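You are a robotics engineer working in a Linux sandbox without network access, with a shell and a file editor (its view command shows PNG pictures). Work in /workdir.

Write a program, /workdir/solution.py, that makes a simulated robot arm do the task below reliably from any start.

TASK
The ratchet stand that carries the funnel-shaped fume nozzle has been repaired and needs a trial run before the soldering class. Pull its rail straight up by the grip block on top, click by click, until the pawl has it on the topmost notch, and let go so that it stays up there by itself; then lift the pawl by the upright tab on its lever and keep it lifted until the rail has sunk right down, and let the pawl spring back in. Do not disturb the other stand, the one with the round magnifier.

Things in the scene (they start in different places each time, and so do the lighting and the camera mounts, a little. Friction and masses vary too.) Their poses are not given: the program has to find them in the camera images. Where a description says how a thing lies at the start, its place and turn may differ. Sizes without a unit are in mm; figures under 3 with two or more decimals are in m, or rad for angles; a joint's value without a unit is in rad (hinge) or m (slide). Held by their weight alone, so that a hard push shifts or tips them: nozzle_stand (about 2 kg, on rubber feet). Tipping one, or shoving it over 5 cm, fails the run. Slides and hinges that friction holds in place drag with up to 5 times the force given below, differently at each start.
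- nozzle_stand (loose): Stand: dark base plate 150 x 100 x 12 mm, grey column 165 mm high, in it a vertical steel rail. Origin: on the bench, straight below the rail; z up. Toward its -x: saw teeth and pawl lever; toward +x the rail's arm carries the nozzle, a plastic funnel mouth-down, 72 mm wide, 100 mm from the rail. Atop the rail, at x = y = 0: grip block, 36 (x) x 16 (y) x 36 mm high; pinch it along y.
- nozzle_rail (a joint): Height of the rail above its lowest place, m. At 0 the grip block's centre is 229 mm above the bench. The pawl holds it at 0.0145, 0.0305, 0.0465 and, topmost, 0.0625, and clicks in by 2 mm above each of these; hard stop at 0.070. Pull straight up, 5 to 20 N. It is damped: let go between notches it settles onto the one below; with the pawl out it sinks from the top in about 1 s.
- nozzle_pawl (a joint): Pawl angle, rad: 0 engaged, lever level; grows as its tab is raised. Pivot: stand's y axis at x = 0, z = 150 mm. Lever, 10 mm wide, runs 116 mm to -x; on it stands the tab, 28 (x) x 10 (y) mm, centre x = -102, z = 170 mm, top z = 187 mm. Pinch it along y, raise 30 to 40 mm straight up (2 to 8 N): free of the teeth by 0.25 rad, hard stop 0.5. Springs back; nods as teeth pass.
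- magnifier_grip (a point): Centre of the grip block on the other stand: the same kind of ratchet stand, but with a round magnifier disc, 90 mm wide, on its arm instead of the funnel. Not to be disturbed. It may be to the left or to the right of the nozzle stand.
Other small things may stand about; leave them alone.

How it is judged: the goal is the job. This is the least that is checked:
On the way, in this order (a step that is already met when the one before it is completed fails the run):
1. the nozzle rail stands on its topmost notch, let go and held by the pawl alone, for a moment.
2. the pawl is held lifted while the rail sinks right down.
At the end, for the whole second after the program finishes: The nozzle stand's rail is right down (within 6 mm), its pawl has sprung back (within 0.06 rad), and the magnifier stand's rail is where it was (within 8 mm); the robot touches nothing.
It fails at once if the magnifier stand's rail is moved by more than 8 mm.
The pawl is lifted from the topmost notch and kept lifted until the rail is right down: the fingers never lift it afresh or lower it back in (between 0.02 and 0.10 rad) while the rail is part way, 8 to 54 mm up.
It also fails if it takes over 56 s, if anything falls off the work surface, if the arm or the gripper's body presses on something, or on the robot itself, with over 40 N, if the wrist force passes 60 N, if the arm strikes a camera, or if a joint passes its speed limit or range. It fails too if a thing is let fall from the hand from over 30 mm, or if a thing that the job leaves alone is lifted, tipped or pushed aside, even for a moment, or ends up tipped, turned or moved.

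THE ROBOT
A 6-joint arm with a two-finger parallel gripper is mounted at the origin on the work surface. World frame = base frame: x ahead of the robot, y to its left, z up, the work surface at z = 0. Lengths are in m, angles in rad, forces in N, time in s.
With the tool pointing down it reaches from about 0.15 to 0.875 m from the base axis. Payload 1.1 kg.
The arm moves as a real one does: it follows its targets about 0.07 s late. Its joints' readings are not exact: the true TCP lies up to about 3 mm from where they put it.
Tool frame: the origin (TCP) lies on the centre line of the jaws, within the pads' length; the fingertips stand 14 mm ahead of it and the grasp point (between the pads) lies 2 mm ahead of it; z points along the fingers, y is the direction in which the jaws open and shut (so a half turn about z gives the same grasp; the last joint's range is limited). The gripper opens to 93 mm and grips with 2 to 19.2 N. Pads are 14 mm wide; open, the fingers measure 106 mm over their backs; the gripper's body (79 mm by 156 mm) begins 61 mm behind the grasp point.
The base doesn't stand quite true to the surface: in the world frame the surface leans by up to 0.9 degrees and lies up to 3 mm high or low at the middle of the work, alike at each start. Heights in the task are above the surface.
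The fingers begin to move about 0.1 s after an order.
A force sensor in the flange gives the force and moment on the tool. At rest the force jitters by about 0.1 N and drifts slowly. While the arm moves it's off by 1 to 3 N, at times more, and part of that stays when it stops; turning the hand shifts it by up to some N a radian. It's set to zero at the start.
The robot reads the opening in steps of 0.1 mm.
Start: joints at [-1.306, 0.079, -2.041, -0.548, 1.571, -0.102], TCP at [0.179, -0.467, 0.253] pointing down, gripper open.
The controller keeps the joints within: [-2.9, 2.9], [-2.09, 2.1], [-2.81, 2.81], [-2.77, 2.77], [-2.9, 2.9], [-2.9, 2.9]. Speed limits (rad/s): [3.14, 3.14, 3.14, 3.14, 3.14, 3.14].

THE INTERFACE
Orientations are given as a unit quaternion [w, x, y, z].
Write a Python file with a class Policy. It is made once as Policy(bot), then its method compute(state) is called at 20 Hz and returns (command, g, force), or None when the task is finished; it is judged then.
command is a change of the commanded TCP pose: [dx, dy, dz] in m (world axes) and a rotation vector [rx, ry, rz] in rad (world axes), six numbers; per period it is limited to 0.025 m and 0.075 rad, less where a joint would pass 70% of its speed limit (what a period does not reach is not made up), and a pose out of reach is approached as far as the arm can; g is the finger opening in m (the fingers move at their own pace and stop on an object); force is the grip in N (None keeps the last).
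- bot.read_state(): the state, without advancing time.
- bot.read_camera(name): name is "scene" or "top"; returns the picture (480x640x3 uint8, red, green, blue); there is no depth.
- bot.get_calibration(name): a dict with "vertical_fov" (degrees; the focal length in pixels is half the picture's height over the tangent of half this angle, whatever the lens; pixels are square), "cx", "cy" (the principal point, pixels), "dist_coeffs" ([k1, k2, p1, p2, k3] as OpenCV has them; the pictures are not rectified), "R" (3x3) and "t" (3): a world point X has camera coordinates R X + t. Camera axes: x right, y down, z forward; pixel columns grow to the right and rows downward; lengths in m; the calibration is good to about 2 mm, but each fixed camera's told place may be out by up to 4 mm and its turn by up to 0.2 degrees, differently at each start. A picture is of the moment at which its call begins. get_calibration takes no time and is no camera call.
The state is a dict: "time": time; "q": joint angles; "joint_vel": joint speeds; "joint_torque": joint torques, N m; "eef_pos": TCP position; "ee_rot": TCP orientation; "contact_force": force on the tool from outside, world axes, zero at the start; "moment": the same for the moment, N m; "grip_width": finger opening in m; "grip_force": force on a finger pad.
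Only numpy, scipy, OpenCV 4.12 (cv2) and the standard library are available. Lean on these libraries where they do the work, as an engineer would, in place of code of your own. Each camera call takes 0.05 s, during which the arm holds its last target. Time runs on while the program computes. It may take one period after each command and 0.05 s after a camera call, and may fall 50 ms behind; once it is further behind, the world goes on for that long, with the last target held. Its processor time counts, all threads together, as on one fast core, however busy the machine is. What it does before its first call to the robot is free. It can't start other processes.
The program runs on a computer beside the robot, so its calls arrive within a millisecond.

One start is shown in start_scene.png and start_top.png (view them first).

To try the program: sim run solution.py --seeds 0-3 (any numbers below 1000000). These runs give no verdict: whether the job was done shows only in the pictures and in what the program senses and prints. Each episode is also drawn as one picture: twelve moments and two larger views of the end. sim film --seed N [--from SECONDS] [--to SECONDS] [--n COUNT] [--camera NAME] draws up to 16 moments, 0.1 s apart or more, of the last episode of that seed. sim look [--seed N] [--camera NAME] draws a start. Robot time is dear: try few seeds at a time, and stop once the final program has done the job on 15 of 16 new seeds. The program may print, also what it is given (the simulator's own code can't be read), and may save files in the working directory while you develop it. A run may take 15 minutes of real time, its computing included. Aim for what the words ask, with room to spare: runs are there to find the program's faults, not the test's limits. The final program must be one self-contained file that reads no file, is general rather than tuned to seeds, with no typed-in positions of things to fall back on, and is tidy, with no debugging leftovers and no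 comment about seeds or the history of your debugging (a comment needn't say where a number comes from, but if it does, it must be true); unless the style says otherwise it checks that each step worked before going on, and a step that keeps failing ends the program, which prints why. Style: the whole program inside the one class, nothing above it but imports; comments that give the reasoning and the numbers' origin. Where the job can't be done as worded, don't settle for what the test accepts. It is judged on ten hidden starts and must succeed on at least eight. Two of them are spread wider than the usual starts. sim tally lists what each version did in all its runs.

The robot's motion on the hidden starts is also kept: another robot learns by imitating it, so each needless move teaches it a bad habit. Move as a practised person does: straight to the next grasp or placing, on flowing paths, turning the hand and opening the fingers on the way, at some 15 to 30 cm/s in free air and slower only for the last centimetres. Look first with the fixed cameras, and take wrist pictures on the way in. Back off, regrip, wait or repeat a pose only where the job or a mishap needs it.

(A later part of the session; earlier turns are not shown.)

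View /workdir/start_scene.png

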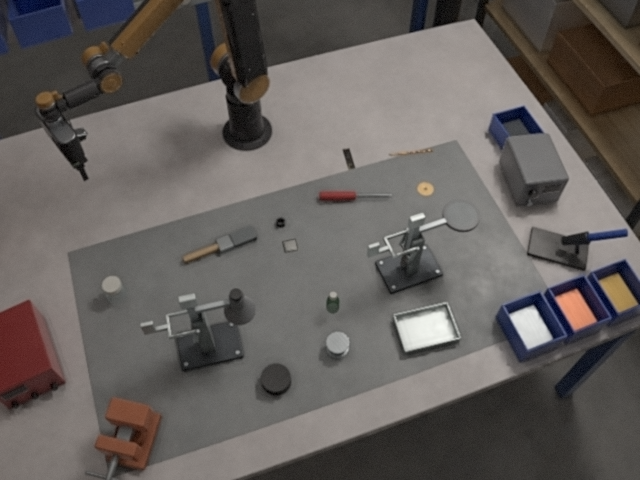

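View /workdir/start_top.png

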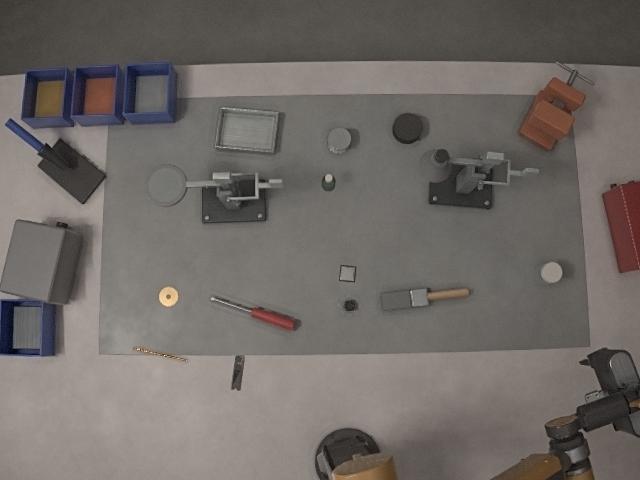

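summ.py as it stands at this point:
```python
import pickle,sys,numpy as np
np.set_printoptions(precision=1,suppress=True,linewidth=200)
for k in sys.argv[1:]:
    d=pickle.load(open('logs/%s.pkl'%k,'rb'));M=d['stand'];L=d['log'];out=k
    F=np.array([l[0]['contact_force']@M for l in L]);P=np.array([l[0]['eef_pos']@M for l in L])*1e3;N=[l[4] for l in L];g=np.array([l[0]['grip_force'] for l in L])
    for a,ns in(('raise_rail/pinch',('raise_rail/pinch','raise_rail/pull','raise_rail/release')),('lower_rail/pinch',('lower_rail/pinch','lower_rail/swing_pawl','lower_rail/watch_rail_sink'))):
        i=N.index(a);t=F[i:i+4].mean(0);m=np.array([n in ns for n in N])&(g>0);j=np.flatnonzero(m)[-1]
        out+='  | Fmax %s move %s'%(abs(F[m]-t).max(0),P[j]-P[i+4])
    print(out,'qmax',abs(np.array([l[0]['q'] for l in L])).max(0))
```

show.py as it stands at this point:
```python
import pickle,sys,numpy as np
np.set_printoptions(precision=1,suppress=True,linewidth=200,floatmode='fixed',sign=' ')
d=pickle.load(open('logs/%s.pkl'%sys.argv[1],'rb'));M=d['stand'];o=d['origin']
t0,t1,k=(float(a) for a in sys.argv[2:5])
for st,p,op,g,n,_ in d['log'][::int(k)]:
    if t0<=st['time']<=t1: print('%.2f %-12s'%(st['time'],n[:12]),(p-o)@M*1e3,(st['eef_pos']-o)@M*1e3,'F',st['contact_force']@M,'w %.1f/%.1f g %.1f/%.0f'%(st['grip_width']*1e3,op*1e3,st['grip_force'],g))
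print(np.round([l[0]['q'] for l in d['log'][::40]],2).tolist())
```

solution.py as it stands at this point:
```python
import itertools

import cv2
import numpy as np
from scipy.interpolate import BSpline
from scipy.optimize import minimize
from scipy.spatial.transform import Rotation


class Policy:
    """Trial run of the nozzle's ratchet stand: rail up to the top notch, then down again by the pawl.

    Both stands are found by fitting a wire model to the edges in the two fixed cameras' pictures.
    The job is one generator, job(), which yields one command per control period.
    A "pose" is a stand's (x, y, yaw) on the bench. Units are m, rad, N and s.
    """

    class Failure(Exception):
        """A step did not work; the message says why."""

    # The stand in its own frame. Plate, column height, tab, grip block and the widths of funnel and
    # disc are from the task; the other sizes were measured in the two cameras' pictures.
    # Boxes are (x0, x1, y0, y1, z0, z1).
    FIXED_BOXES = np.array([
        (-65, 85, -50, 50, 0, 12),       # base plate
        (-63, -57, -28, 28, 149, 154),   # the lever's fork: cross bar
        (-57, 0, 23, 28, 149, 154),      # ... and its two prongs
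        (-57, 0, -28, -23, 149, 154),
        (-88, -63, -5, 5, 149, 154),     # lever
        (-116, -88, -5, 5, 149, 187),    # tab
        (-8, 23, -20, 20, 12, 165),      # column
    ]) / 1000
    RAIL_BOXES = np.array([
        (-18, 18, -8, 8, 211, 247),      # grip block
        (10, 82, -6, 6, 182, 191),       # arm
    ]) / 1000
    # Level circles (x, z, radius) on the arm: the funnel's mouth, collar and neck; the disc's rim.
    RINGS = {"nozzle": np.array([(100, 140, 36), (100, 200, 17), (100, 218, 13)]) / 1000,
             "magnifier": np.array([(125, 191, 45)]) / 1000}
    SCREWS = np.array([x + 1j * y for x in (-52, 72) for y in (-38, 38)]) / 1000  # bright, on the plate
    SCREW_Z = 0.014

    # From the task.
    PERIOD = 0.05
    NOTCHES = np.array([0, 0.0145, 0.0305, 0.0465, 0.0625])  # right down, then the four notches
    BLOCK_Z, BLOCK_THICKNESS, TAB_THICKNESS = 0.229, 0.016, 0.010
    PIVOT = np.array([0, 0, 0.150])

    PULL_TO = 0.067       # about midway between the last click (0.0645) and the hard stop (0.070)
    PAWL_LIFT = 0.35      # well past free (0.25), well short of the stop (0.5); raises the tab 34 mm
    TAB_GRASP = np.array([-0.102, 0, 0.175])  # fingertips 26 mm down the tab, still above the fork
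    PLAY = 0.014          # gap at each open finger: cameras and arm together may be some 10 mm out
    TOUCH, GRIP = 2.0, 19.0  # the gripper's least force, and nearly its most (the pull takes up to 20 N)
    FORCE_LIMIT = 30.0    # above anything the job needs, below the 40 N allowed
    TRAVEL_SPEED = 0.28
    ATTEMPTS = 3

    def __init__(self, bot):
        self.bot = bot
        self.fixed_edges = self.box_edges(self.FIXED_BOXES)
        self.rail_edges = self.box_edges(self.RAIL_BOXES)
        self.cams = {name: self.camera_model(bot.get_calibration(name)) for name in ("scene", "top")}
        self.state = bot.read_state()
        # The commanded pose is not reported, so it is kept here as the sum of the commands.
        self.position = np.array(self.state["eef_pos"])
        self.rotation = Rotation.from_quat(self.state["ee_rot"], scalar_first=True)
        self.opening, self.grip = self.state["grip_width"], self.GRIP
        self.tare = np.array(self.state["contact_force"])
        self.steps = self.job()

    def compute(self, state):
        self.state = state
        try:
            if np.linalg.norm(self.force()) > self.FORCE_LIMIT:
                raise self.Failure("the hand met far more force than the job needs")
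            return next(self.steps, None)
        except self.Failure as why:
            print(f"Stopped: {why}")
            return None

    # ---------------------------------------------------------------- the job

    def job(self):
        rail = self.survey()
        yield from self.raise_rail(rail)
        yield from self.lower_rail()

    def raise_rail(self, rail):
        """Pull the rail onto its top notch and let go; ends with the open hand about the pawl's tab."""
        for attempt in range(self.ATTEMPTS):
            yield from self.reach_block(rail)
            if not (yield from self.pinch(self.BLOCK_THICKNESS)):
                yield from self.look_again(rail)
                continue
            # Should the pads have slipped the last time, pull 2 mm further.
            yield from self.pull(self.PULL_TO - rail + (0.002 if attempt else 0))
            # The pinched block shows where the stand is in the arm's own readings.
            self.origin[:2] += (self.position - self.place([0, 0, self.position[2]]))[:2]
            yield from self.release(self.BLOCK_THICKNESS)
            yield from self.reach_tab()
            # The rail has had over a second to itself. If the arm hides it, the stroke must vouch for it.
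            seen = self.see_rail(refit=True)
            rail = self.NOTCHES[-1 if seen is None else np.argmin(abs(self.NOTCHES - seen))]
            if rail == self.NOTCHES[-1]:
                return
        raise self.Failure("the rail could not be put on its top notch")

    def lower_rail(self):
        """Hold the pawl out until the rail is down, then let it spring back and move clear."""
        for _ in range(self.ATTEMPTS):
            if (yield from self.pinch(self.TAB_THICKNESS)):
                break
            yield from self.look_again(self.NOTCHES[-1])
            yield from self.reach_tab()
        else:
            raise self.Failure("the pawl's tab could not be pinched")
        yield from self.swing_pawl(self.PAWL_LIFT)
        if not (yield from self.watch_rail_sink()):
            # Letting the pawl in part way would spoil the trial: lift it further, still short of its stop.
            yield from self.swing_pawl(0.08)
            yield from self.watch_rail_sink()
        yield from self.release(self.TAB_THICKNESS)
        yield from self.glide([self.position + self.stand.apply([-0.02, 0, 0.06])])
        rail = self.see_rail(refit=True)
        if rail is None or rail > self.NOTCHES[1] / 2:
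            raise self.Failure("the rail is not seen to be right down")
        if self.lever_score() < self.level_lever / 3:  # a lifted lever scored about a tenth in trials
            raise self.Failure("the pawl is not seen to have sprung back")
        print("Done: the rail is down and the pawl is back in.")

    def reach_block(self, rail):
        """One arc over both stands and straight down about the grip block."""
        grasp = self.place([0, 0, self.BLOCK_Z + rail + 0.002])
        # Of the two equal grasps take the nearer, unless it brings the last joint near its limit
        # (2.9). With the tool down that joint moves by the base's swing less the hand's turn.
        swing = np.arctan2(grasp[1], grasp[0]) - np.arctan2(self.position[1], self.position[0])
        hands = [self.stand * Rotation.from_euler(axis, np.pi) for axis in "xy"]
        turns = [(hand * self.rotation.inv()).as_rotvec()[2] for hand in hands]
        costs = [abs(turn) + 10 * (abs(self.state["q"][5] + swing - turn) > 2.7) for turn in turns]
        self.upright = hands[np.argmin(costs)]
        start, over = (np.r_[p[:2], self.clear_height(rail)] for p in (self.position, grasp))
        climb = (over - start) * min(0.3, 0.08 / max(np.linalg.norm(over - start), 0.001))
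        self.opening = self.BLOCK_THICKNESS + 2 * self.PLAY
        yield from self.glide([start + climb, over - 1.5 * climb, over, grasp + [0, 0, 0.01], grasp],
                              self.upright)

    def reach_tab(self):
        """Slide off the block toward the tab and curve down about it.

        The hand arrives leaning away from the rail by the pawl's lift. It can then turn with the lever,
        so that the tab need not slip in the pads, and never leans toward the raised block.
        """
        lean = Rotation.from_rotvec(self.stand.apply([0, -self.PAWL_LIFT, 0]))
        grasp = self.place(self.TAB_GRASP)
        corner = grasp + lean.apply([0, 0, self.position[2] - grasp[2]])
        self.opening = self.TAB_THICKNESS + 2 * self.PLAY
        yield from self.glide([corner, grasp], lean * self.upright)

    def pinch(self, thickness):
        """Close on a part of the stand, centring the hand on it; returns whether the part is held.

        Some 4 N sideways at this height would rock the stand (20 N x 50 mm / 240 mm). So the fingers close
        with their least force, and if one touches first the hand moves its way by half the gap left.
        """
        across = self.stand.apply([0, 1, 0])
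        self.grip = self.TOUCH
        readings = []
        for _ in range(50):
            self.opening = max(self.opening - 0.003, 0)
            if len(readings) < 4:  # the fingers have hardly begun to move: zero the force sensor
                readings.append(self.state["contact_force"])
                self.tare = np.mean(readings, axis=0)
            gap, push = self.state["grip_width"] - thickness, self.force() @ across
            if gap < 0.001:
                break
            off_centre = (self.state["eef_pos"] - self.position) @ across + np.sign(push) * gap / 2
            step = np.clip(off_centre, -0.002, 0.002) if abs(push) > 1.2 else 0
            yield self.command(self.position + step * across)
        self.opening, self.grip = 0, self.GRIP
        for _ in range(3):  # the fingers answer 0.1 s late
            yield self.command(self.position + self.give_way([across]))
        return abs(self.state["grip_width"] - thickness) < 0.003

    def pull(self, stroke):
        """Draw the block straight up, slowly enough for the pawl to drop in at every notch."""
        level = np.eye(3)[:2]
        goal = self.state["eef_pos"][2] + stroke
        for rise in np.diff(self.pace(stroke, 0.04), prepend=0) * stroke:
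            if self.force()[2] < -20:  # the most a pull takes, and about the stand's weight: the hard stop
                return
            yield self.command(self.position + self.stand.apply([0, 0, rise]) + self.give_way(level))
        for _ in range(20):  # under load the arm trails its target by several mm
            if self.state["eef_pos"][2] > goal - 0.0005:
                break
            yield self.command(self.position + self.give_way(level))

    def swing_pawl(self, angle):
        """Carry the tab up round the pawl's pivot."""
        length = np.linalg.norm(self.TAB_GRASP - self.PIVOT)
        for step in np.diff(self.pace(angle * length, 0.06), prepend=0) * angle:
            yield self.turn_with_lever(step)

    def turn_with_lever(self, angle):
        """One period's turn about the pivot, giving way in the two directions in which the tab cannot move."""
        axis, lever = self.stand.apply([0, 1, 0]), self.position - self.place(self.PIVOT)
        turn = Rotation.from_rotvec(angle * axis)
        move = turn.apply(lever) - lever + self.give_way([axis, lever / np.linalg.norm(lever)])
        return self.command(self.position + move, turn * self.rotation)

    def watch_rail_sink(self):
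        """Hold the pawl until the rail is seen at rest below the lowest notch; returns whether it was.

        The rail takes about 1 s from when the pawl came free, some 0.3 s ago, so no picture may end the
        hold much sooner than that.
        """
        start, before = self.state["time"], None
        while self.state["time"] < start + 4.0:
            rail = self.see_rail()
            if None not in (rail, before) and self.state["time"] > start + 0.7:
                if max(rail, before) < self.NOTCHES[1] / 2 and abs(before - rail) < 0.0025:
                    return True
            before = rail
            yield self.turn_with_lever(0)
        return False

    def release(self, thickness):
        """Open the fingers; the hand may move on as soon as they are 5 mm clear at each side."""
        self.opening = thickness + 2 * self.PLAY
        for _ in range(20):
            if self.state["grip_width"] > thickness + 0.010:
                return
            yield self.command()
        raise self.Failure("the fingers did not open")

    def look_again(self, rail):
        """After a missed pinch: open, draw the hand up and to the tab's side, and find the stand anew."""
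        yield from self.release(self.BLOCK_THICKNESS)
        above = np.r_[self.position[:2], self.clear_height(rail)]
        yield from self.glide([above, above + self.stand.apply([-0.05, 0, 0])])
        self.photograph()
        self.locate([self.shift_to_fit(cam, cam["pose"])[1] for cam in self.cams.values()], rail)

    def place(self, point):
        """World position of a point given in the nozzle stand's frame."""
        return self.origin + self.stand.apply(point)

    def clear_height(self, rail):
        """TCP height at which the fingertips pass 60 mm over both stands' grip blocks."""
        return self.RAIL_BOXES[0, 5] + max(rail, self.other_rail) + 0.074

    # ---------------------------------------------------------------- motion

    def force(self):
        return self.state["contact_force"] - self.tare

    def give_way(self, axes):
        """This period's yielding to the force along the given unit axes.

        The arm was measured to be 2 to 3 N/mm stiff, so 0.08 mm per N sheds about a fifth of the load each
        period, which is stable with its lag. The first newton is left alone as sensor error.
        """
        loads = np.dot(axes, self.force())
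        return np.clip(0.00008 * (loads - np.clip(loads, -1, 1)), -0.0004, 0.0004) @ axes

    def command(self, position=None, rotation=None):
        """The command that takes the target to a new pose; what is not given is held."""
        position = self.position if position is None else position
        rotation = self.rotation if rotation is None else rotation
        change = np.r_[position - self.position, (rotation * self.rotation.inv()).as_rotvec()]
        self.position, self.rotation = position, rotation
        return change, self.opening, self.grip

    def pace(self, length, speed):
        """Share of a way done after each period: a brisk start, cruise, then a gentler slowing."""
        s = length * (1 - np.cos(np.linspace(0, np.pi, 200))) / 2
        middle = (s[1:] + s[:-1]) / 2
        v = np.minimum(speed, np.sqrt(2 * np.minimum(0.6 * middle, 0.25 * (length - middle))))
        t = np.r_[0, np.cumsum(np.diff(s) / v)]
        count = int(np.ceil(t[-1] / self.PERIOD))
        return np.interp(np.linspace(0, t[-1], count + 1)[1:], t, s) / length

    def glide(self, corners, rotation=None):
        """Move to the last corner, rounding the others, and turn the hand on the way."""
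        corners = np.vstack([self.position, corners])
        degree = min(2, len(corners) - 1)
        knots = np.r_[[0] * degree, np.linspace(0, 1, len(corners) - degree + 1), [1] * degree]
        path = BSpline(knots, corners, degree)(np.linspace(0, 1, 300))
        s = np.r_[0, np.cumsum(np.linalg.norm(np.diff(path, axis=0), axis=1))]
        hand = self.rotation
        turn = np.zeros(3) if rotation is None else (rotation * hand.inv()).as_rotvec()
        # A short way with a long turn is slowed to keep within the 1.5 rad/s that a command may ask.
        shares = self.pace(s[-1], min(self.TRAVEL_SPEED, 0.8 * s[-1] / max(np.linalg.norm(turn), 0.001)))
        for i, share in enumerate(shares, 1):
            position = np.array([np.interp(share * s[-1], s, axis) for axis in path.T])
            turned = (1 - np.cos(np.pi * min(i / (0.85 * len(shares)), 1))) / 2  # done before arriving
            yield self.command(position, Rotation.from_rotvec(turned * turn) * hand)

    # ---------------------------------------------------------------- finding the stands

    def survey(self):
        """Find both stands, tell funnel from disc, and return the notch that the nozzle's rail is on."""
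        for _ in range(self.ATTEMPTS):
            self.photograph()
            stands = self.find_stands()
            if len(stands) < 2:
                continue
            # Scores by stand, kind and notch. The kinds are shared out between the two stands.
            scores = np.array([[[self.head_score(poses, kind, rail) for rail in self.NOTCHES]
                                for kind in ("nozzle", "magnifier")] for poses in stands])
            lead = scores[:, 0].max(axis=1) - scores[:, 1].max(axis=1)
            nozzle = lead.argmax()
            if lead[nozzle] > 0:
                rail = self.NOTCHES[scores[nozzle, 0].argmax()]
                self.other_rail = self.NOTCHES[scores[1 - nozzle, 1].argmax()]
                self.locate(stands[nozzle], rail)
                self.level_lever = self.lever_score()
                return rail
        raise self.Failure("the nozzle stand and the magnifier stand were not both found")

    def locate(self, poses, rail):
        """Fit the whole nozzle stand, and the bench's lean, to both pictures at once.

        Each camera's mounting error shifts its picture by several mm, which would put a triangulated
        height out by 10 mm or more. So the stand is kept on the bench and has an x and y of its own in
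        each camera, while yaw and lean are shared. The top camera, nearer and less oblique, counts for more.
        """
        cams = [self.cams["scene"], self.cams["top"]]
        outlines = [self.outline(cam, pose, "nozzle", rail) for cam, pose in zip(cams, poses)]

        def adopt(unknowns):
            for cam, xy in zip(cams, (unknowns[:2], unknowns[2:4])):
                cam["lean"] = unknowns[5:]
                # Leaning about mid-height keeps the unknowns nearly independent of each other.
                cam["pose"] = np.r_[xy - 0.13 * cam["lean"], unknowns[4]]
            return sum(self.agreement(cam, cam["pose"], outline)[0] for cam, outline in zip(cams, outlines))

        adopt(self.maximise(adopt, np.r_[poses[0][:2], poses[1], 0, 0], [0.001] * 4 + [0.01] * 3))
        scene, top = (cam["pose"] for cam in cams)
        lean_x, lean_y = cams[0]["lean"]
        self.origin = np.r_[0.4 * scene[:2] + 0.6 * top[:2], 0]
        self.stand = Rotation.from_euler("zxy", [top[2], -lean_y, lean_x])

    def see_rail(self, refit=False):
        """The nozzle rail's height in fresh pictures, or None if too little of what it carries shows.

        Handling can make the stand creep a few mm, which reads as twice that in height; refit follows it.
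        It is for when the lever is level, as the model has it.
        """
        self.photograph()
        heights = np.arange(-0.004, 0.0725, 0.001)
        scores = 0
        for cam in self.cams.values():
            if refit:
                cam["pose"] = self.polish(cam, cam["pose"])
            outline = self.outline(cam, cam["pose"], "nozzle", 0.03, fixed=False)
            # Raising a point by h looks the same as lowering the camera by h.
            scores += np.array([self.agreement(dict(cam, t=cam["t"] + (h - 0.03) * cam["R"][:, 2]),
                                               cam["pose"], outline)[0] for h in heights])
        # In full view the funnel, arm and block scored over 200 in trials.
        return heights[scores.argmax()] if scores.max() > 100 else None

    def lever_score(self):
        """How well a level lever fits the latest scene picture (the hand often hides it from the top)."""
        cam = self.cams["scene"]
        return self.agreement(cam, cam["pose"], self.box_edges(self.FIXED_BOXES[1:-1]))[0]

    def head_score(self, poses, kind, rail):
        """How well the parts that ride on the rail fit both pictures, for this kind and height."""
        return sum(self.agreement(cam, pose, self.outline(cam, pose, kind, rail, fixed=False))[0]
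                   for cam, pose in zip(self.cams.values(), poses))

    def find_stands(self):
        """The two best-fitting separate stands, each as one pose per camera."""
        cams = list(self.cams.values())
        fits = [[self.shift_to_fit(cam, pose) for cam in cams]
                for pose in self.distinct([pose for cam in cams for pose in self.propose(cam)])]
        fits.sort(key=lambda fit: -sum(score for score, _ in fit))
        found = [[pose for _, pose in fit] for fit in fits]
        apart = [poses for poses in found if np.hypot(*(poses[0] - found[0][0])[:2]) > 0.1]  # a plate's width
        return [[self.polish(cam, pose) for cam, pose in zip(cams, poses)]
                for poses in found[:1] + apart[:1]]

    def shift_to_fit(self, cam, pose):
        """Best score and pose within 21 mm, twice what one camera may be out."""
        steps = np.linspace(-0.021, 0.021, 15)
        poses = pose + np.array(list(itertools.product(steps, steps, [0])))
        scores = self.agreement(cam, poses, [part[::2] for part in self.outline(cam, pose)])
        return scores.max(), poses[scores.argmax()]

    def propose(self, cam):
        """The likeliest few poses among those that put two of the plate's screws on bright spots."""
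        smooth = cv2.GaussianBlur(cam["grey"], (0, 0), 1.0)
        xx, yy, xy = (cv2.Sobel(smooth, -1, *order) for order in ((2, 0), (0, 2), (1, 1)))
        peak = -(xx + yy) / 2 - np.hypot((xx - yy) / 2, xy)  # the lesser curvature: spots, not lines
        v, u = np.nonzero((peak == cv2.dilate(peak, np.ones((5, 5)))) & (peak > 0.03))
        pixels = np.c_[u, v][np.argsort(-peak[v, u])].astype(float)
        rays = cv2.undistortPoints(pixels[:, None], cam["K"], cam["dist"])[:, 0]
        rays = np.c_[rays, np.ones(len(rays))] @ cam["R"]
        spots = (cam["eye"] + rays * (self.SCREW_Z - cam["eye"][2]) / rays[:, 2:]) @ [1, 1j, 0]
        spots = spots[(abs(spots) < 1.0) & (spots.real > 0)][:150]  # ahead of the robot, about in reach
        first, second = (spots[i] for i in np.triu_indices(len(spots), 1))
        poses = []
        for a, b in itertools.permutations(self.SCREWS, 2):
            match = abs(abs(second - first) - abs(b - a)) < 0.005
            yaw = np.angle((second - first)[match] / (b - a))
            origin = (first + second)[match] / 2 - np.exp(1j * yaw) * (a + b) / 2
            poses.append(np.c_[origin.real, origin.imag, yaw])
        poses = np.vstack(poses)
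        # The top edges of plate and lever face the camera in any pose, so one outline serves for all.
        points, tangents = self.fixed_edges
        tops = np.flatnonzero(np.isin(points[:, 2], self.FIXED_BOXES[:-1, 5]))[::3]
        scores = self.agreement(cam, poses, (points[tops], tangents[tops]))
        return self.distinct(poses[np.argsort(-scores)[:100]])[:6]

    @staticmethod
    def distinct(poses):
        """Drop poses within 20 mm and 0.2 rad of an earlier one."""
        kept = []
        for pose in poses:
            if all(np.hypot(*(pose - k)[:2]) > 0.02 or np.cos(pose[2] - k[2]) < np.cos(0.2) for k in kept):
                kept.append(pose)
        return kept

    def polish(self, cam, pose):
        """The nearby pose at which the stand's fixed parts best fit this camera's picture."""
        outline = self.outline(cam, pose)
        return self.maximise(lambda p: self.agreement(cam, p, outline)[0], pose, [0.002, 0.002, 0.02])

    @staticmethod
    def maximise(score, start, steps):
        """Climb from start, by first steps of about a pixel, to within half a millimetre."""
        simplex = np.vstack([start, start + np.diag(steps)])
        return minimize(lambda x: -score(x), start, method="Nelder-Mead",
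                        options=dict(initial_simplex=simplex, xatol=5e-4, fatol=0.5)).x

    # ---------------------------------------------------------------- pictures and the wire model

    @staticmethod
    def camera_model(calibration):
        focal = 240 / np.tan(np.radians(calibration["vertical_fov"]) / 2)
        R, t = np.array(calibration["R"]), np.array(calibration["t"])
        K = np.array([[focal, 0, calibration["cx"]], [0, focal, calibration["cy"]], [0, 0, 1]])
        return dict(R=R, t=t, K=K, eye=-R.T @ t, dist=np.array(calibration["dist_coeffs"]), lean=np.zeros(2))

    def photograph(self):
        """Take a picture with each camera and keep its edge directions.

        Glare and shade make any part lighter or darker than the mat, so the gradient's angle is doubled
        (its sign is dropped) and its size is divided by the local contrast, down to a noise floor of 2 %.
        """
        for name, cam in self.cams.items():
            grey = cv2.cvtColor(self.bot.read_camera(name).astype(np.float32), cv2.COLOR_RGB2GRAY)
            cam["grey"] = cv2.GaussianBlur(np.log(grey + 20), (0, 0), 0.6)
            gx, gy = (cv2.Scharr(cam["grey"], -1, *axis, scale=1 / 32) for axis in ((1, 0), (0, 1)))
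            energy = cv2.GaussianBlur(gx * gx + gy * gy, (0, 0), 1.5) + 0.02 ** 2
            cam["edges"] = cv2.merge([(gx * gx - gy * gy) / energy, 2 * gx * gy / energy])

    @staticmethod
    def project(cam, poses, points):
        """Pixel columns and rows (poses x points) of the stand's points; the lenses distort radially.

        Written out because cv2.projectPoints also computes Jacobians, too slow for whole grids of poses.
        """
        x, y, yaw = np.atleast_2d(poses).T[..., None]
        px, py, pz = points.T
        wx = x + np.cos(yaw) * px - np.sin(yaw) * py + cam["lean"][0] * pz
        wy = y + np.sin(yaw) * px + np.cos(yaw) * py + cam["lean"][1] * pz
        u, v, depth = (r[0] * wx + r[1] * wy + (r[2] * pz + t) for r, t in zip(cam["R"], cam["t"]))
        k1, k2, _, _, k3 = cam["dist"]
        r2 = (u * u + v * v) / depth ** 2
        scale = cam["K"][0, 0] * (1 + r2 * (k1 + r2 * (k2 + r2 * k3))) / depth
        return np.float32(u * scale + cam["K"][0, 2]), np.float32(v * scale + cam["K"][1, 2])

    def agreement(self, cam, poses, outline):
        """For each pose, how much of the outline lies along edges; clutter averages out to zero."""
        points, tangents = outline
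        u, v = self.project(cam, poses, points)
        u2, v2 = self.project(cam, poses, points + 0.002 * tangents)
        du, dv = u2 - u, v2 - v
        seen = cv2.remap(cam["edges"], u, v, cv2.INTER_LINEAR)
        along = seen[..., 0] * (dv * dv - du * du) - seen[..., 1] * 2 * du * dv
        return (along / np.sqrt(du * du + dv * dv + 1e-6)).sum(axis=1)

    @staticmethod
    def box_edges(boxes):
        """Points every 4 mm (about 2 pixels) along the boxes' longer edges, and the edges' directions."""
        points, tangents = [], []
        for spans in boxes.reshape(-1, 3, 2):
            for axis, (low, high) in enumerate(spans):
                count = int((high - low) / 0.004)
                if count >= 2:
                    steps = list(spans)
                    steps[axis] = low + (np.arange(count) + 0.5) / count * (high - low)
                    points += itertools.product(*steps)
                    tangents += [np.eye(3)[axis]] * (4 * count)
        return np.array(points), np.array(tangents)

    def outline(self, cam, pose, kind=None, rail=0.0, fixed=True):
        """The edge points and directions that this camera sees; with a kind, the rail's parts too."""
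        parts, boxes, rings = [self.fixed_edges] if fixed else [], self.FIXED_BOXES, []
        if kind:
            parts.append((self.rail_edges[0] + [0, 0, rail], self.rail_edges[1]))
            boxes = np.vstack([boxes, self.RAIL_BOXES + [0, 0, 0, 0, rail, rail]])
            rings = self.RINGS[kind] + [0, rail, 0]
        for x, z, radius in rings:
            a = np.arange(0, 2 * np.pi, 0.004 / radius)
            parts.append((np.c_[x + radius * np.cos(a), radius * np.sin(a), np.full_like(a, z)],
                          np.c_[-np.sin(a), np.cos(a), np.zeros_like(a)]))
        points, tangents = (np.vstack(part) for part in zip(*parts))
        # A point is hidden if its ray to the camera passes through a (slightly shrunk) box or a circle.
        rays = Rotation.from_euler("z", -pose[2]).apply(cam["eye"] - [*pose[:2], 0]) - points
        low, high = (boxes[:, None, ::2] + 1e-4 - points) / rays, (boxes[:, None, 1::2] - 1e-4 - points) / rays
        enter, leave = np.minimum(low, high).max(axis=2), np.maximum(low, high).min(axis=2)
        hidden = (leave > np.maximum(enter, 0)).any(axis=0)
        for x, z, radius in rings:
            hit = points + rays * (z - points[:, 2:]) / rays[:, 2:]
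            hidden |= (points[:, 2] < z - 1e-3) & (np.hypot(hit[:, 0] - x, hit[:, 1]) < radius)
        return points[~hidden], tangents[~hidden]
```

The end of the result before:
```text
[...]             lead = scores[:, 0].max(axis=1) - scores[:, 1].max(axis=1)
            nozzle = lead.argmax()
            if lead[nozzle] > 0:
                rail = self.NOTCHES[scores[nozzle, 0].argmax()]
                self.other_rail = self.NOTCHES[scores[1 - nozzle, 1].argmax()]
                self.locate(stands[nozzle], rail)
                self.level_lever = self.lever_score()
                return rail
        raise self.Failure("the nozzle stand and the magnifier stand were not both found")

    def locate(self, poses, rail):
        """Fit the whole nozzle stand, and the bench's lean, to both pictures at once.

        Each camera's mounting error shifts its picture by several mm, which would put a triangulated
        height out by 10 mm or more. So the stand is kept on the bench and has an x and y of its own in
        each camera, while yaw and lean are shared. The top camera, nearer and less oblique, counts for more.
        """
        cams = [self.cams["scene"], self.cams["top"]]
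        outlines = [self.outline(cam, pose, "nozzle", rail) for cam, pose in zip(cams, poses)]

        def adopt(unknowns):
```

```bash
cd /workdir; sed -i 's/# a lifted lever scored about a tenth in trials/# a lifted one scored about a tenth or less in trials/' solution.py; sim run solution.py --seeds 100-103
```

```text
seed 100: ran (12.97 s, 0.12 s of it while the program computed)
  peaks (forces smoothed over 0.04 s; joint_speed as a share of its limit): {'wrist_N': 12.58, 'joint_speed': 0.31}
  printed:
    Done: the rail is down and the pawl is back in.
seed 101: ran (12.37 s, 0.12 s of it while the program computed)
  peaks (forces smoothed over 0.04 s; joint_speed as a share of its limit): {'wrist_N': 13.21, 'joint_speed': 0.23}
  printed:
    Done: the rail is down and the pawl is back in.
seed 102: ran (14.21 s, 0.11 s of it while the program computed)
  peaks (forces smoothed over 0.04 s; joint_speed as a share of its limit): {'wrist_N': 11.55, 'joint_speed': 0.37}
  printed:
    Done: the rail is down and the pawl is back in.
seed 103: ran (11.9 s, 0.1 s of it while the program computed)
  peaks (forces smoothed over 0.04 s; joint_speed as a share of its limit): {'wrist_N': 12.6, 'joint_speed': 0.22}
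  printed:
    Done: the rail is down and the pawl is back in.
seed 100 drawn, picture: /workdir/pics/film_28_100.png
seed 101 drawn, picture: /workdir/pics/film_28_101.png
seed 102 drawn, picture: /workdir/pics/film_28_102.png
seed 103 drawn, picture: /workdir/pics/film_28_103.png
4 run
```

```bash
cd /workdir; sim film --seed 101 --from 3 --to 11.5 --n 16
```

```bash
cd /workdir; sim run solution.py --seeds 104-107; sim run solution.py --seeds 108-111
```

```text
picture: /workdir/pics/part_0_101.png
```

```text
seed 104: ran (13.42 s, 0.12 s of it while the program computed)
  peaks (forces smoothed over 0.04 s; joint_speed as a share of its limit): {'wrist_N': 10.78, 'joint_speed': 0.32}
  printed:
    Done: the rail is down and the pawl is back in.
seed 105: ran (13.52 s, 0.12 s of it while the program computed)
  peaks (forces smoothed over 0.04 s; joint_speed as a share of its limit): {'wrist_N': 12.03, 'joint_speed': 0.28}
  printed:
    Done: the rail is down and the pawl is back in.
seed 106: ran (12.42 s, 0.12 s of it while the program computed)
  peaks (forces smoothed over 0.04 s; joint_speed as a share of its limit): {'wrist_N': 12.04, 'joint_speed': 0.25}
  printed:
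    Done: the rail is down and the pawl is back in.
seed 107: ran (13.08 s, 0.13 s of it while the program computed)
  peaks (forces smoothed over 0.04 s; joint_speed as a share of its limit): {'wrist_N': 10.8, 'joint_speed': 0.28}
  printed:
    Done: the rail is down and the pawl is back in.
seed 104 drawn, picture: /workdir/pics/film_32_104.png
seed 105 drawn, picture: /workdir/pics/film_32_105.png
seed 106 drawn, picture: /workdir/pics/film_32_106.png
seed 107 drawn, picture: /workdir/pics/film_32_107.png
4 run
seed 108: ran (12.97 s, 0.12 s of it while the program computed)
  peaks (forces smoothed over 0.04 s; joint_speed as a share of its limit): {'wrist_N': 10.87, 'joint_speed': 0.35}
  printed:
    Done: the rail is down and the pawl is back in.
seed 109: ran (11.78 s, 0.13 s of it while the program computed)
  peaks (forces smoothed over 0.04 s; joint_speed as a share of its limit): {'wrist_N': 13.17, 'joint_speed': 0.33}
  printed:
    Done: the rail is down and the pawl is back in.
seed 110: ran (12.03 s, 0.13 s of it while the program computed)
  peaks (forces smoothed over 0.04 s; joint_speed as a share of its limit): {'wrist_N': 11.76, 'joint_speed': 0.27}
  printed:
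    Done: the rail is down and the pawl is back in.
seed 111: ran (12.57 s, 0.12 s of it while the program computed)
  peaks (forces smoothed over 0.04 s; joint_speed as a share of its limit): {'wrist_N': 10.81, 'joint_speed': 0.36}
  printed:
    Done: the rail is down and the pawl is back in.
seed 108 drawn, picture: /workdir/pics/film_36_108.png
seed 109 drawn, picture: /workdir/pics/film_36_109.png
seed 110 drawn, picture: /workdir/pics/film_36_110.png
seed 111 drawn, picture: /workdir/pics/film_36_111.png
4 run
```

View /workdir/pics/part_0_101.png

```bash
cd /workdir; sim run solution.py --seeds 112-115; sim tally
python3 -c "
import cv2,glob,numpy as np
I=[cv2.imread(glob.glob('pics/film_*_%d.png'%s)[0])[675:,600:][110:340,100:500] for s in range(100,116)]
cv2.imwrite('z.png',cv2.resize(np.vstack([np.hstack(I[r*4:r*4+4]) for r in range(4)]),None,fx=1.25,fy=1.25,interpolation=cv2.INTER_CUBIC))"
```

View /workdir/z.png

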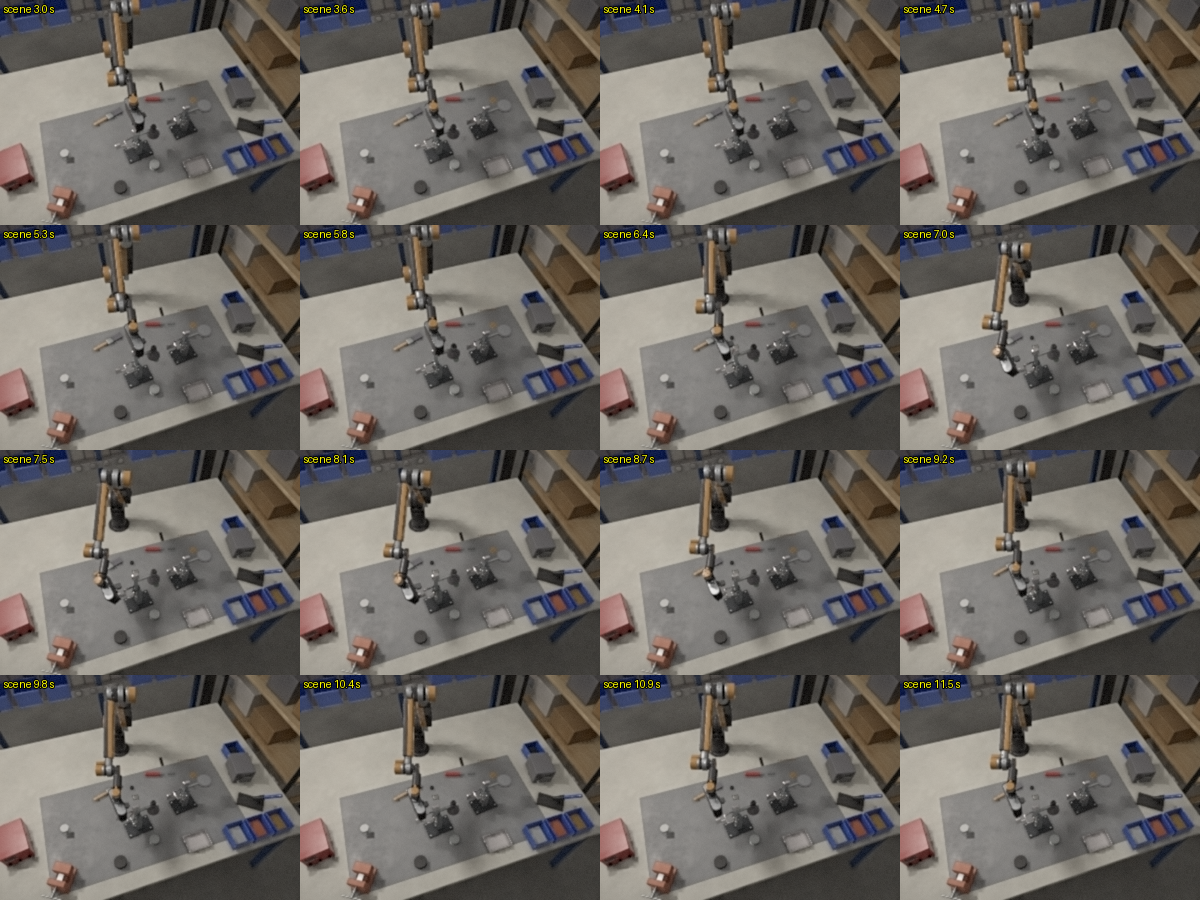

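```text
seed 112: ran (15.12 s, 0.12 s of it while the program computed)
  peaks (forces smoothed over 0.04 s; joint_speed as a share of its limit): {'wrist_N': 11.67, 'joint_speed': 0.42}
  printed:
    Done: the rail is down and the pawl is back in.
seed 113: ran (12.97 s, 0.12 s of it while the program computed)
  peaks (forces smoothed over 0.04 s; joint_speed as a share of its limit): {'wrist_N': 11.57, 'joint_speed': 0.24}
  printed:
    Done: the rail is down and the pawl is back in.
seed 114: ran (11.77 s, 0.12 s of it while the program computed)
  peaks (forces smoothed over 0.04 s; joint_speed as a share of its limit): {'wrist_N': 10.51, 'joint_speed': 0.27}
  printed:
    Done: the rail is down and the pawl is back in.
seed 115: ran (11.73 s, 0.13 s of it while the program computed)
  peaks (forces smoothed over 0.04 s; joint_speed as a share of its limit): {'wrist_N': 9.97, 'joint_speed': 0.25}
  printed:
    Done: the rail is down and the pawl is back in.
seed 112 drawn, picture: /workdir/pics/film_40_112.png
seed 113 drawn, picture: /workdir/pics/film_40_113.png
seed 114 drawn, picture: /workdir/pics/film_40_114.png
seed 115 drawn, picture: /workdir/pics/film_40_115.png
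4 run
version 1, grab.py: 4 runs, on seeds 0-3; peak wrist force 0 N, highest fall 0 mm, largest shift of a thing to be left alone 0 mm
version 2, grab.py: 12 runs, on seeds 4-15; peak wrist force 0 N, highest fall 0 mm, largest shift of a thing to be left alone 0 mm
version 3, dev.py: 1 runs, on seeds 0; peak wrist force 12 N, highest fall 0 mm, largest shift of a thing to be left alone 0 mm
version 4, dev.py: 1 runs, on seeds 14; peak wrist force 12 N, highest fall 0 mm, largest shift of a thing to be left alone 0 mm
version 5, dev.py: 4 runs, on seeds 11,15,20,23; peak wrist force 13 N, highest fall 0 mm, largest shift of a thing to be left alone 0 mm
version 6, dev.py: 1 runs, on seeds 3; peak wrist force 11 N, highest fall 0 mm, largest shift of a thing to be left alone 0 mm
version 7, dev.py: 1 runs, on seeds 15; peak wrist force 13 N, highest fall 0 mm, largest shift of a thing to be left alone 0 mm
version 8, solution.py as it stands: 16 runs, on seeds 100-115; peak wrist force 13 N, highest fall 0 mm, largest shift of a thing to be left alone 0 mm
```

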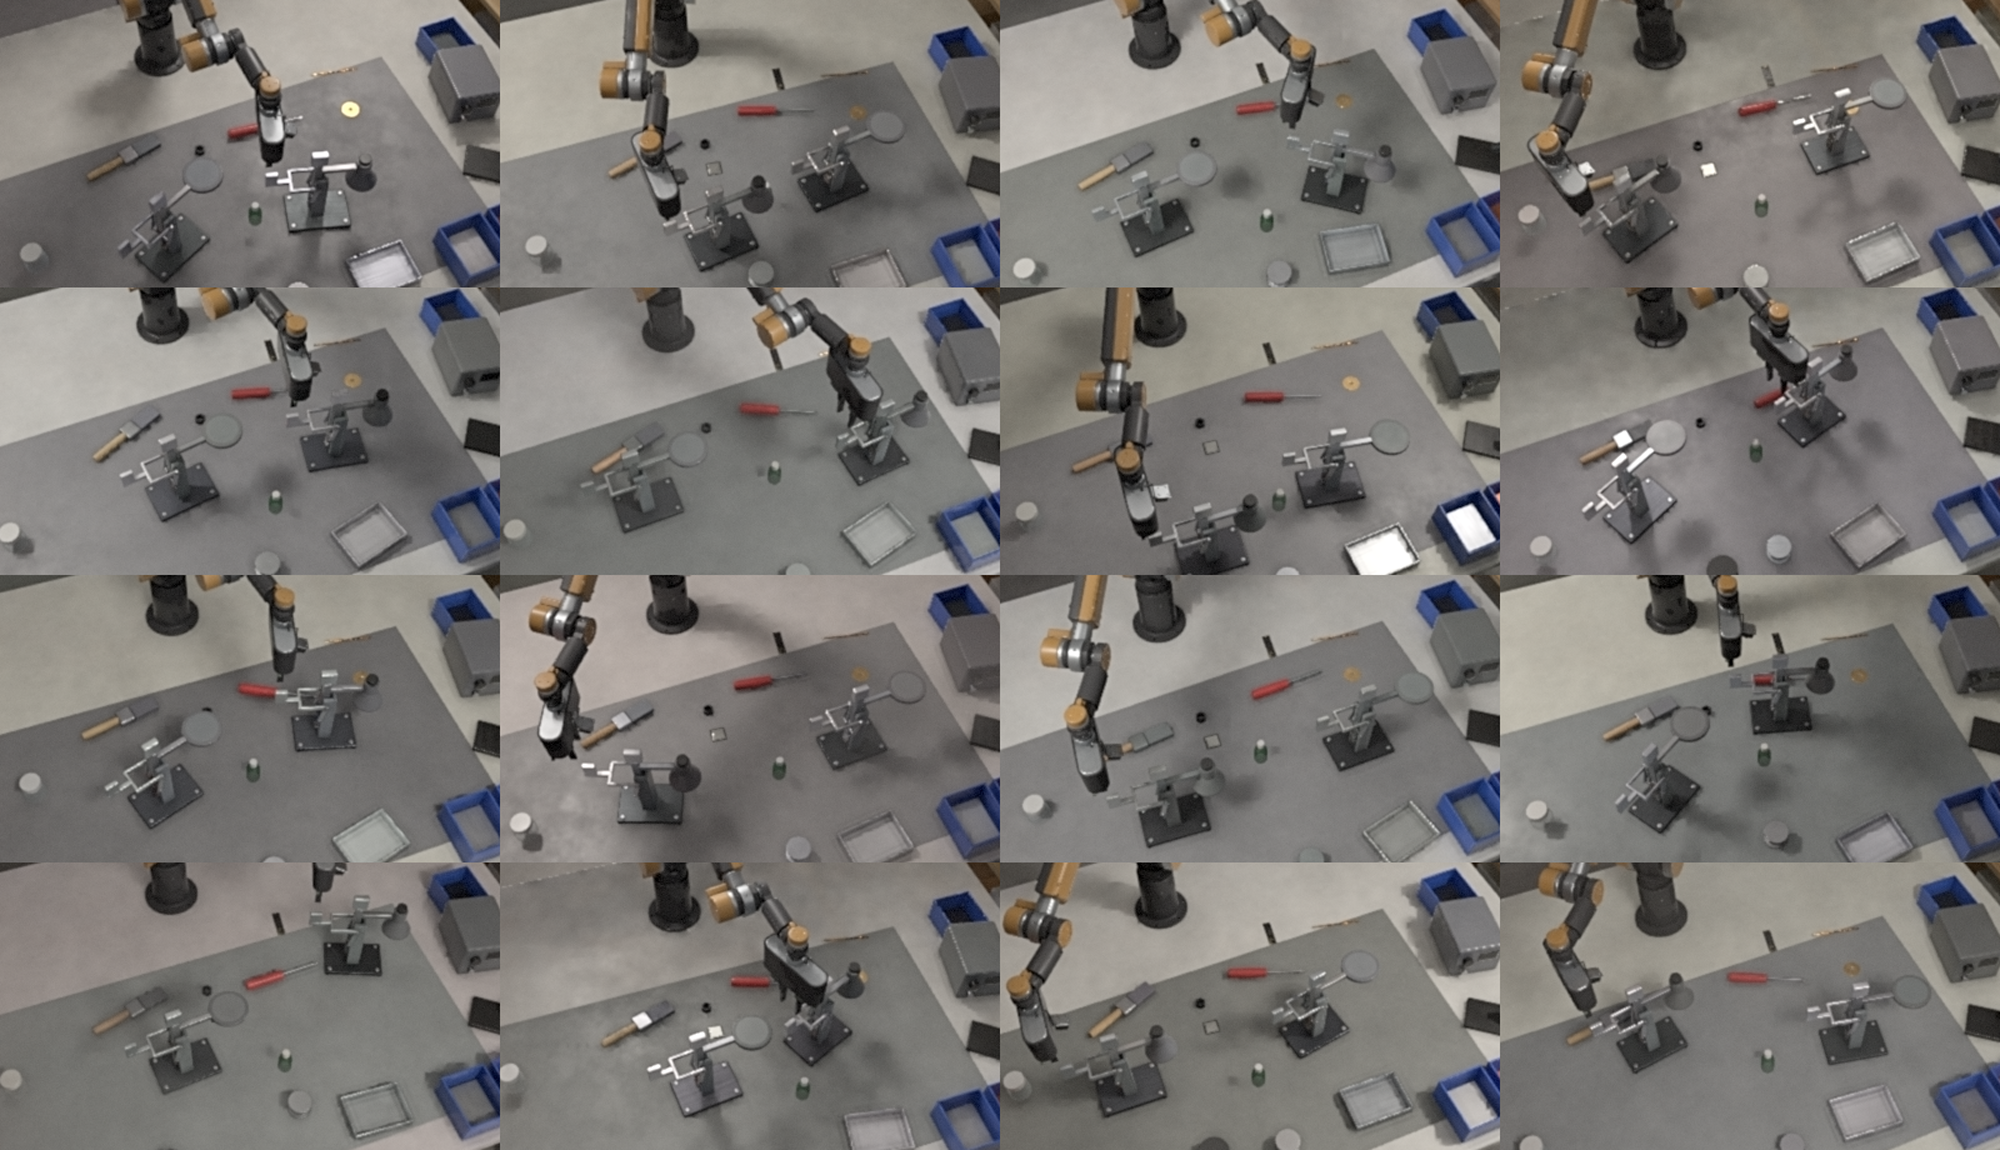

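```bash
cd /workdir; sim film --seed 112 --from 8 --to 14 --n 16
```

View /workdir/pics/film_40_112.png

```text
picture: /workdir/pics/part_1_112.png
```

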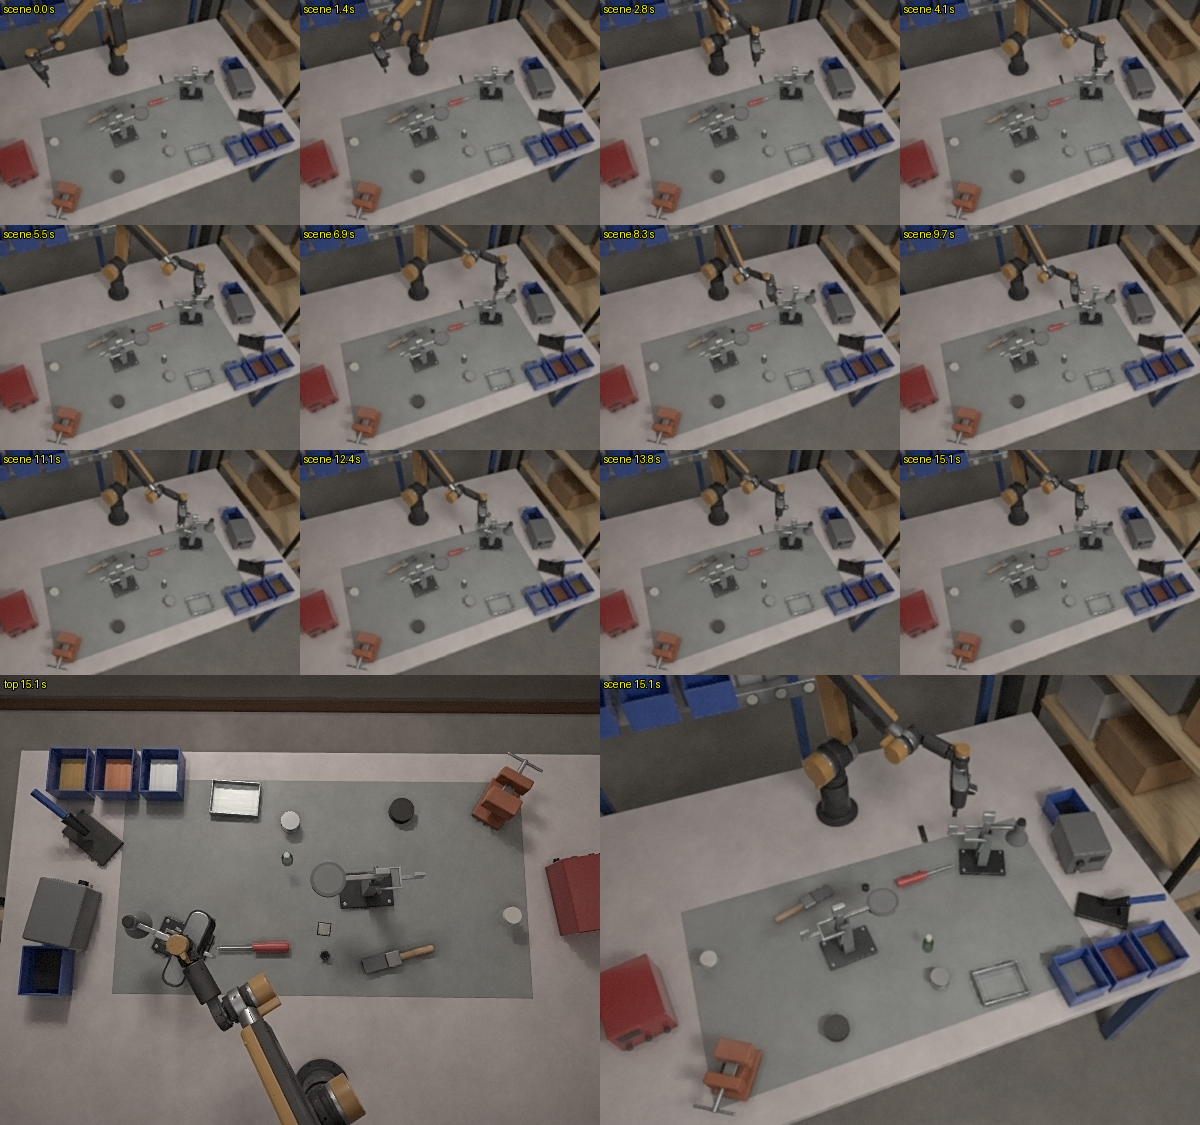

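View /workdir/pics/part_1_112.png

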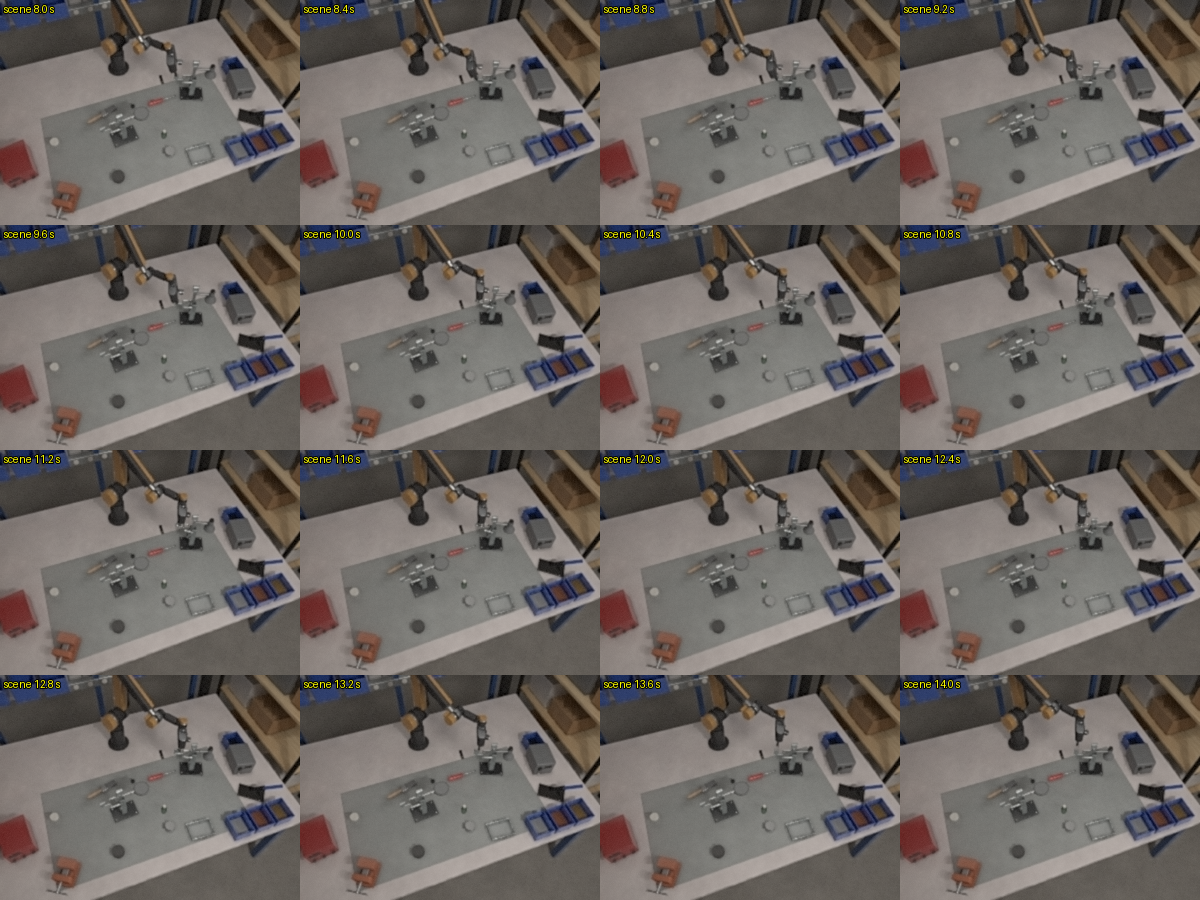

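```bash
cd /workdir; (cat solution.py wrap.txt; echo "INJECT=[0,0,0]") > dev.py; sim run dev.py --seeds 112; k=$(ls -t logs | head -1 | sed s/.pkl//); python3 summ.py $k; python3 show.py $k 9 13 3
```

```text
seed 112: ran (15.21 s, 0.11 s of it while the program computed)
  peaks (forces smoothed over 0.04 s; joint_speed as a share of its limit): {'wrist_N': 11.7, 'joint_speed': 0.42}
  printed:
    lever 103
    [array([0.3807, 0.3726, 1.194 ]), array([0.3793, 0.3814, 1.194 ])] 0.0145 0.0
    62 53 49 46 42 39 36 32 29 25 22 18 14 11 7 3 0 -1 -1 lever 105
    Done: the rail is down and the pawl is back in.
    log 6030883
seed 112 drawn, picture: /workdir/pics/film_41_112.png
1 run
6030883  | Fmax [ 5.4  4.5 12.6] move [ 1.3  2.9 53.7]  | Fmax [5.4 2.6 5.4] move [14.3  0.  33.2] qmax [1.3 0.7 2.5 1.3 1.8 2.6]
9.01 lower_rail/p [-102.0   -0.0  175.0] [-102.4   -0.4  176.1] F [ 0.1 -0.5  0.7] w 21.6/11.0 g 0.0/2
9.16 lower_rail/p [-102.0   -0.0  175.0] [-102.4   -0.4  175.9] F [ 0.4 -0.9  0.6] w 12.6/2.0 g 0.0/2
9.31 lower_rail/p [-102.0   -0.0  175.0] [-102.5   -0.6  175.9] F [ 1.4 -1.3  0.2] w 9.9/0.0 g 19.0/19
9.46 lower_rail/s [-100.3   -0.0  180.6] [-102.5   -0.6  175.7] F [ 0.8 -1.4  4.0] w 9.9/0.0 g 19.0/19
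9.61 lower_rail/s [-97.1  -0.2 188.7] [-101.2   -0.5  180.7] F [ 0.2 -2.4 -1.6] w 9.9/0.0 g 19.0/19
9.76 lower_rail/s [-93.9  -0.3 196.9] [-98.4  -0.5 189.1] F [-3.0 -1.5  0.8] w 9.9/0.0 g 19.0/19
9.91 lower_rail/s [-90.0  -0.3 204.5] [-95.0  -0.4 197.2] F [-2.1 -0.9 -0.5] w 9.9/0.0 g 19.0/19
10.06 lower_rail/s [-87.8  -0.3 208.4] [-91.2  -0.4 204.6] F [-0.8 -1.7 -1.6] w 9.9/0.0 g 19.0/19
10.31 lower_rail/w [-87.3  -0.5 208.5] [-89.2  -0.3 207.9] F [-1.4 -1.4 -3.0] w 9.9/0.0 g 19.0/19
10.76 lower_rail/w [-87.5  -0.5 208.6] [-88.6  -0.7 208.6] F [-5.1 -0.2 -2.3] w 9.9/0.0 g 19.0/19
11.21 lower_rail/w [-87.8  -0.5 208.8] [-88.3  -0.7 208.8] F [-4.6 -0.3 -3.4] w 9.9/0.0 g 19.0/19
11.66 lower_rail/w [-87.8  -0.5 208.9] [-88.2  -0.6 209.3] F [-3.7 -0.0 -4.4] w 9.9/0.0 g 19.0/19
12.11 lower_rail/w [-87.8  -0.5 208.9] [-88.0  -0.5 209.8] F [-1.9  0.3 -4.7] w 9.9/0.0 g 19.0/19
12.56 lower_rail/r [-87.8  -0.5 208.8] [-88.0  -0.6 209.8] F [-1.1  1.1 -5.2] w 9.9/38.0 g 19.0/19
12.81 lower_rail/r [-87.8  -0.5 208.8] [-87.0  -1.4 211.2] F [-0.5 -0.5 -0.2] w 16.3/38.0 g 0.0/19
12.96 lower_rail/g [-90.0  -0.5 215.3] [-86.6  -2.2 213.1] F [-0.7 -0.3  0.0] w 36.8/38.0 g 0.0/19
[[-1.31, 0.08, -2.04, -0.55, 1.57, -0.1], [-0.25, -0.64, -2.3, -0.08, 1.57, 1.38], [0.68, 0.16, -1.93, -0.51, 1.58, 2.63], [0.68, 0.14, -1.9, -0.46, 1.58, 2.63], [0.47, 0.05, -2.46, -1.2, 1.8, 2.45], [0.59, 0.05, -2.21, -0.68, 1.58, 2.54]]
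```

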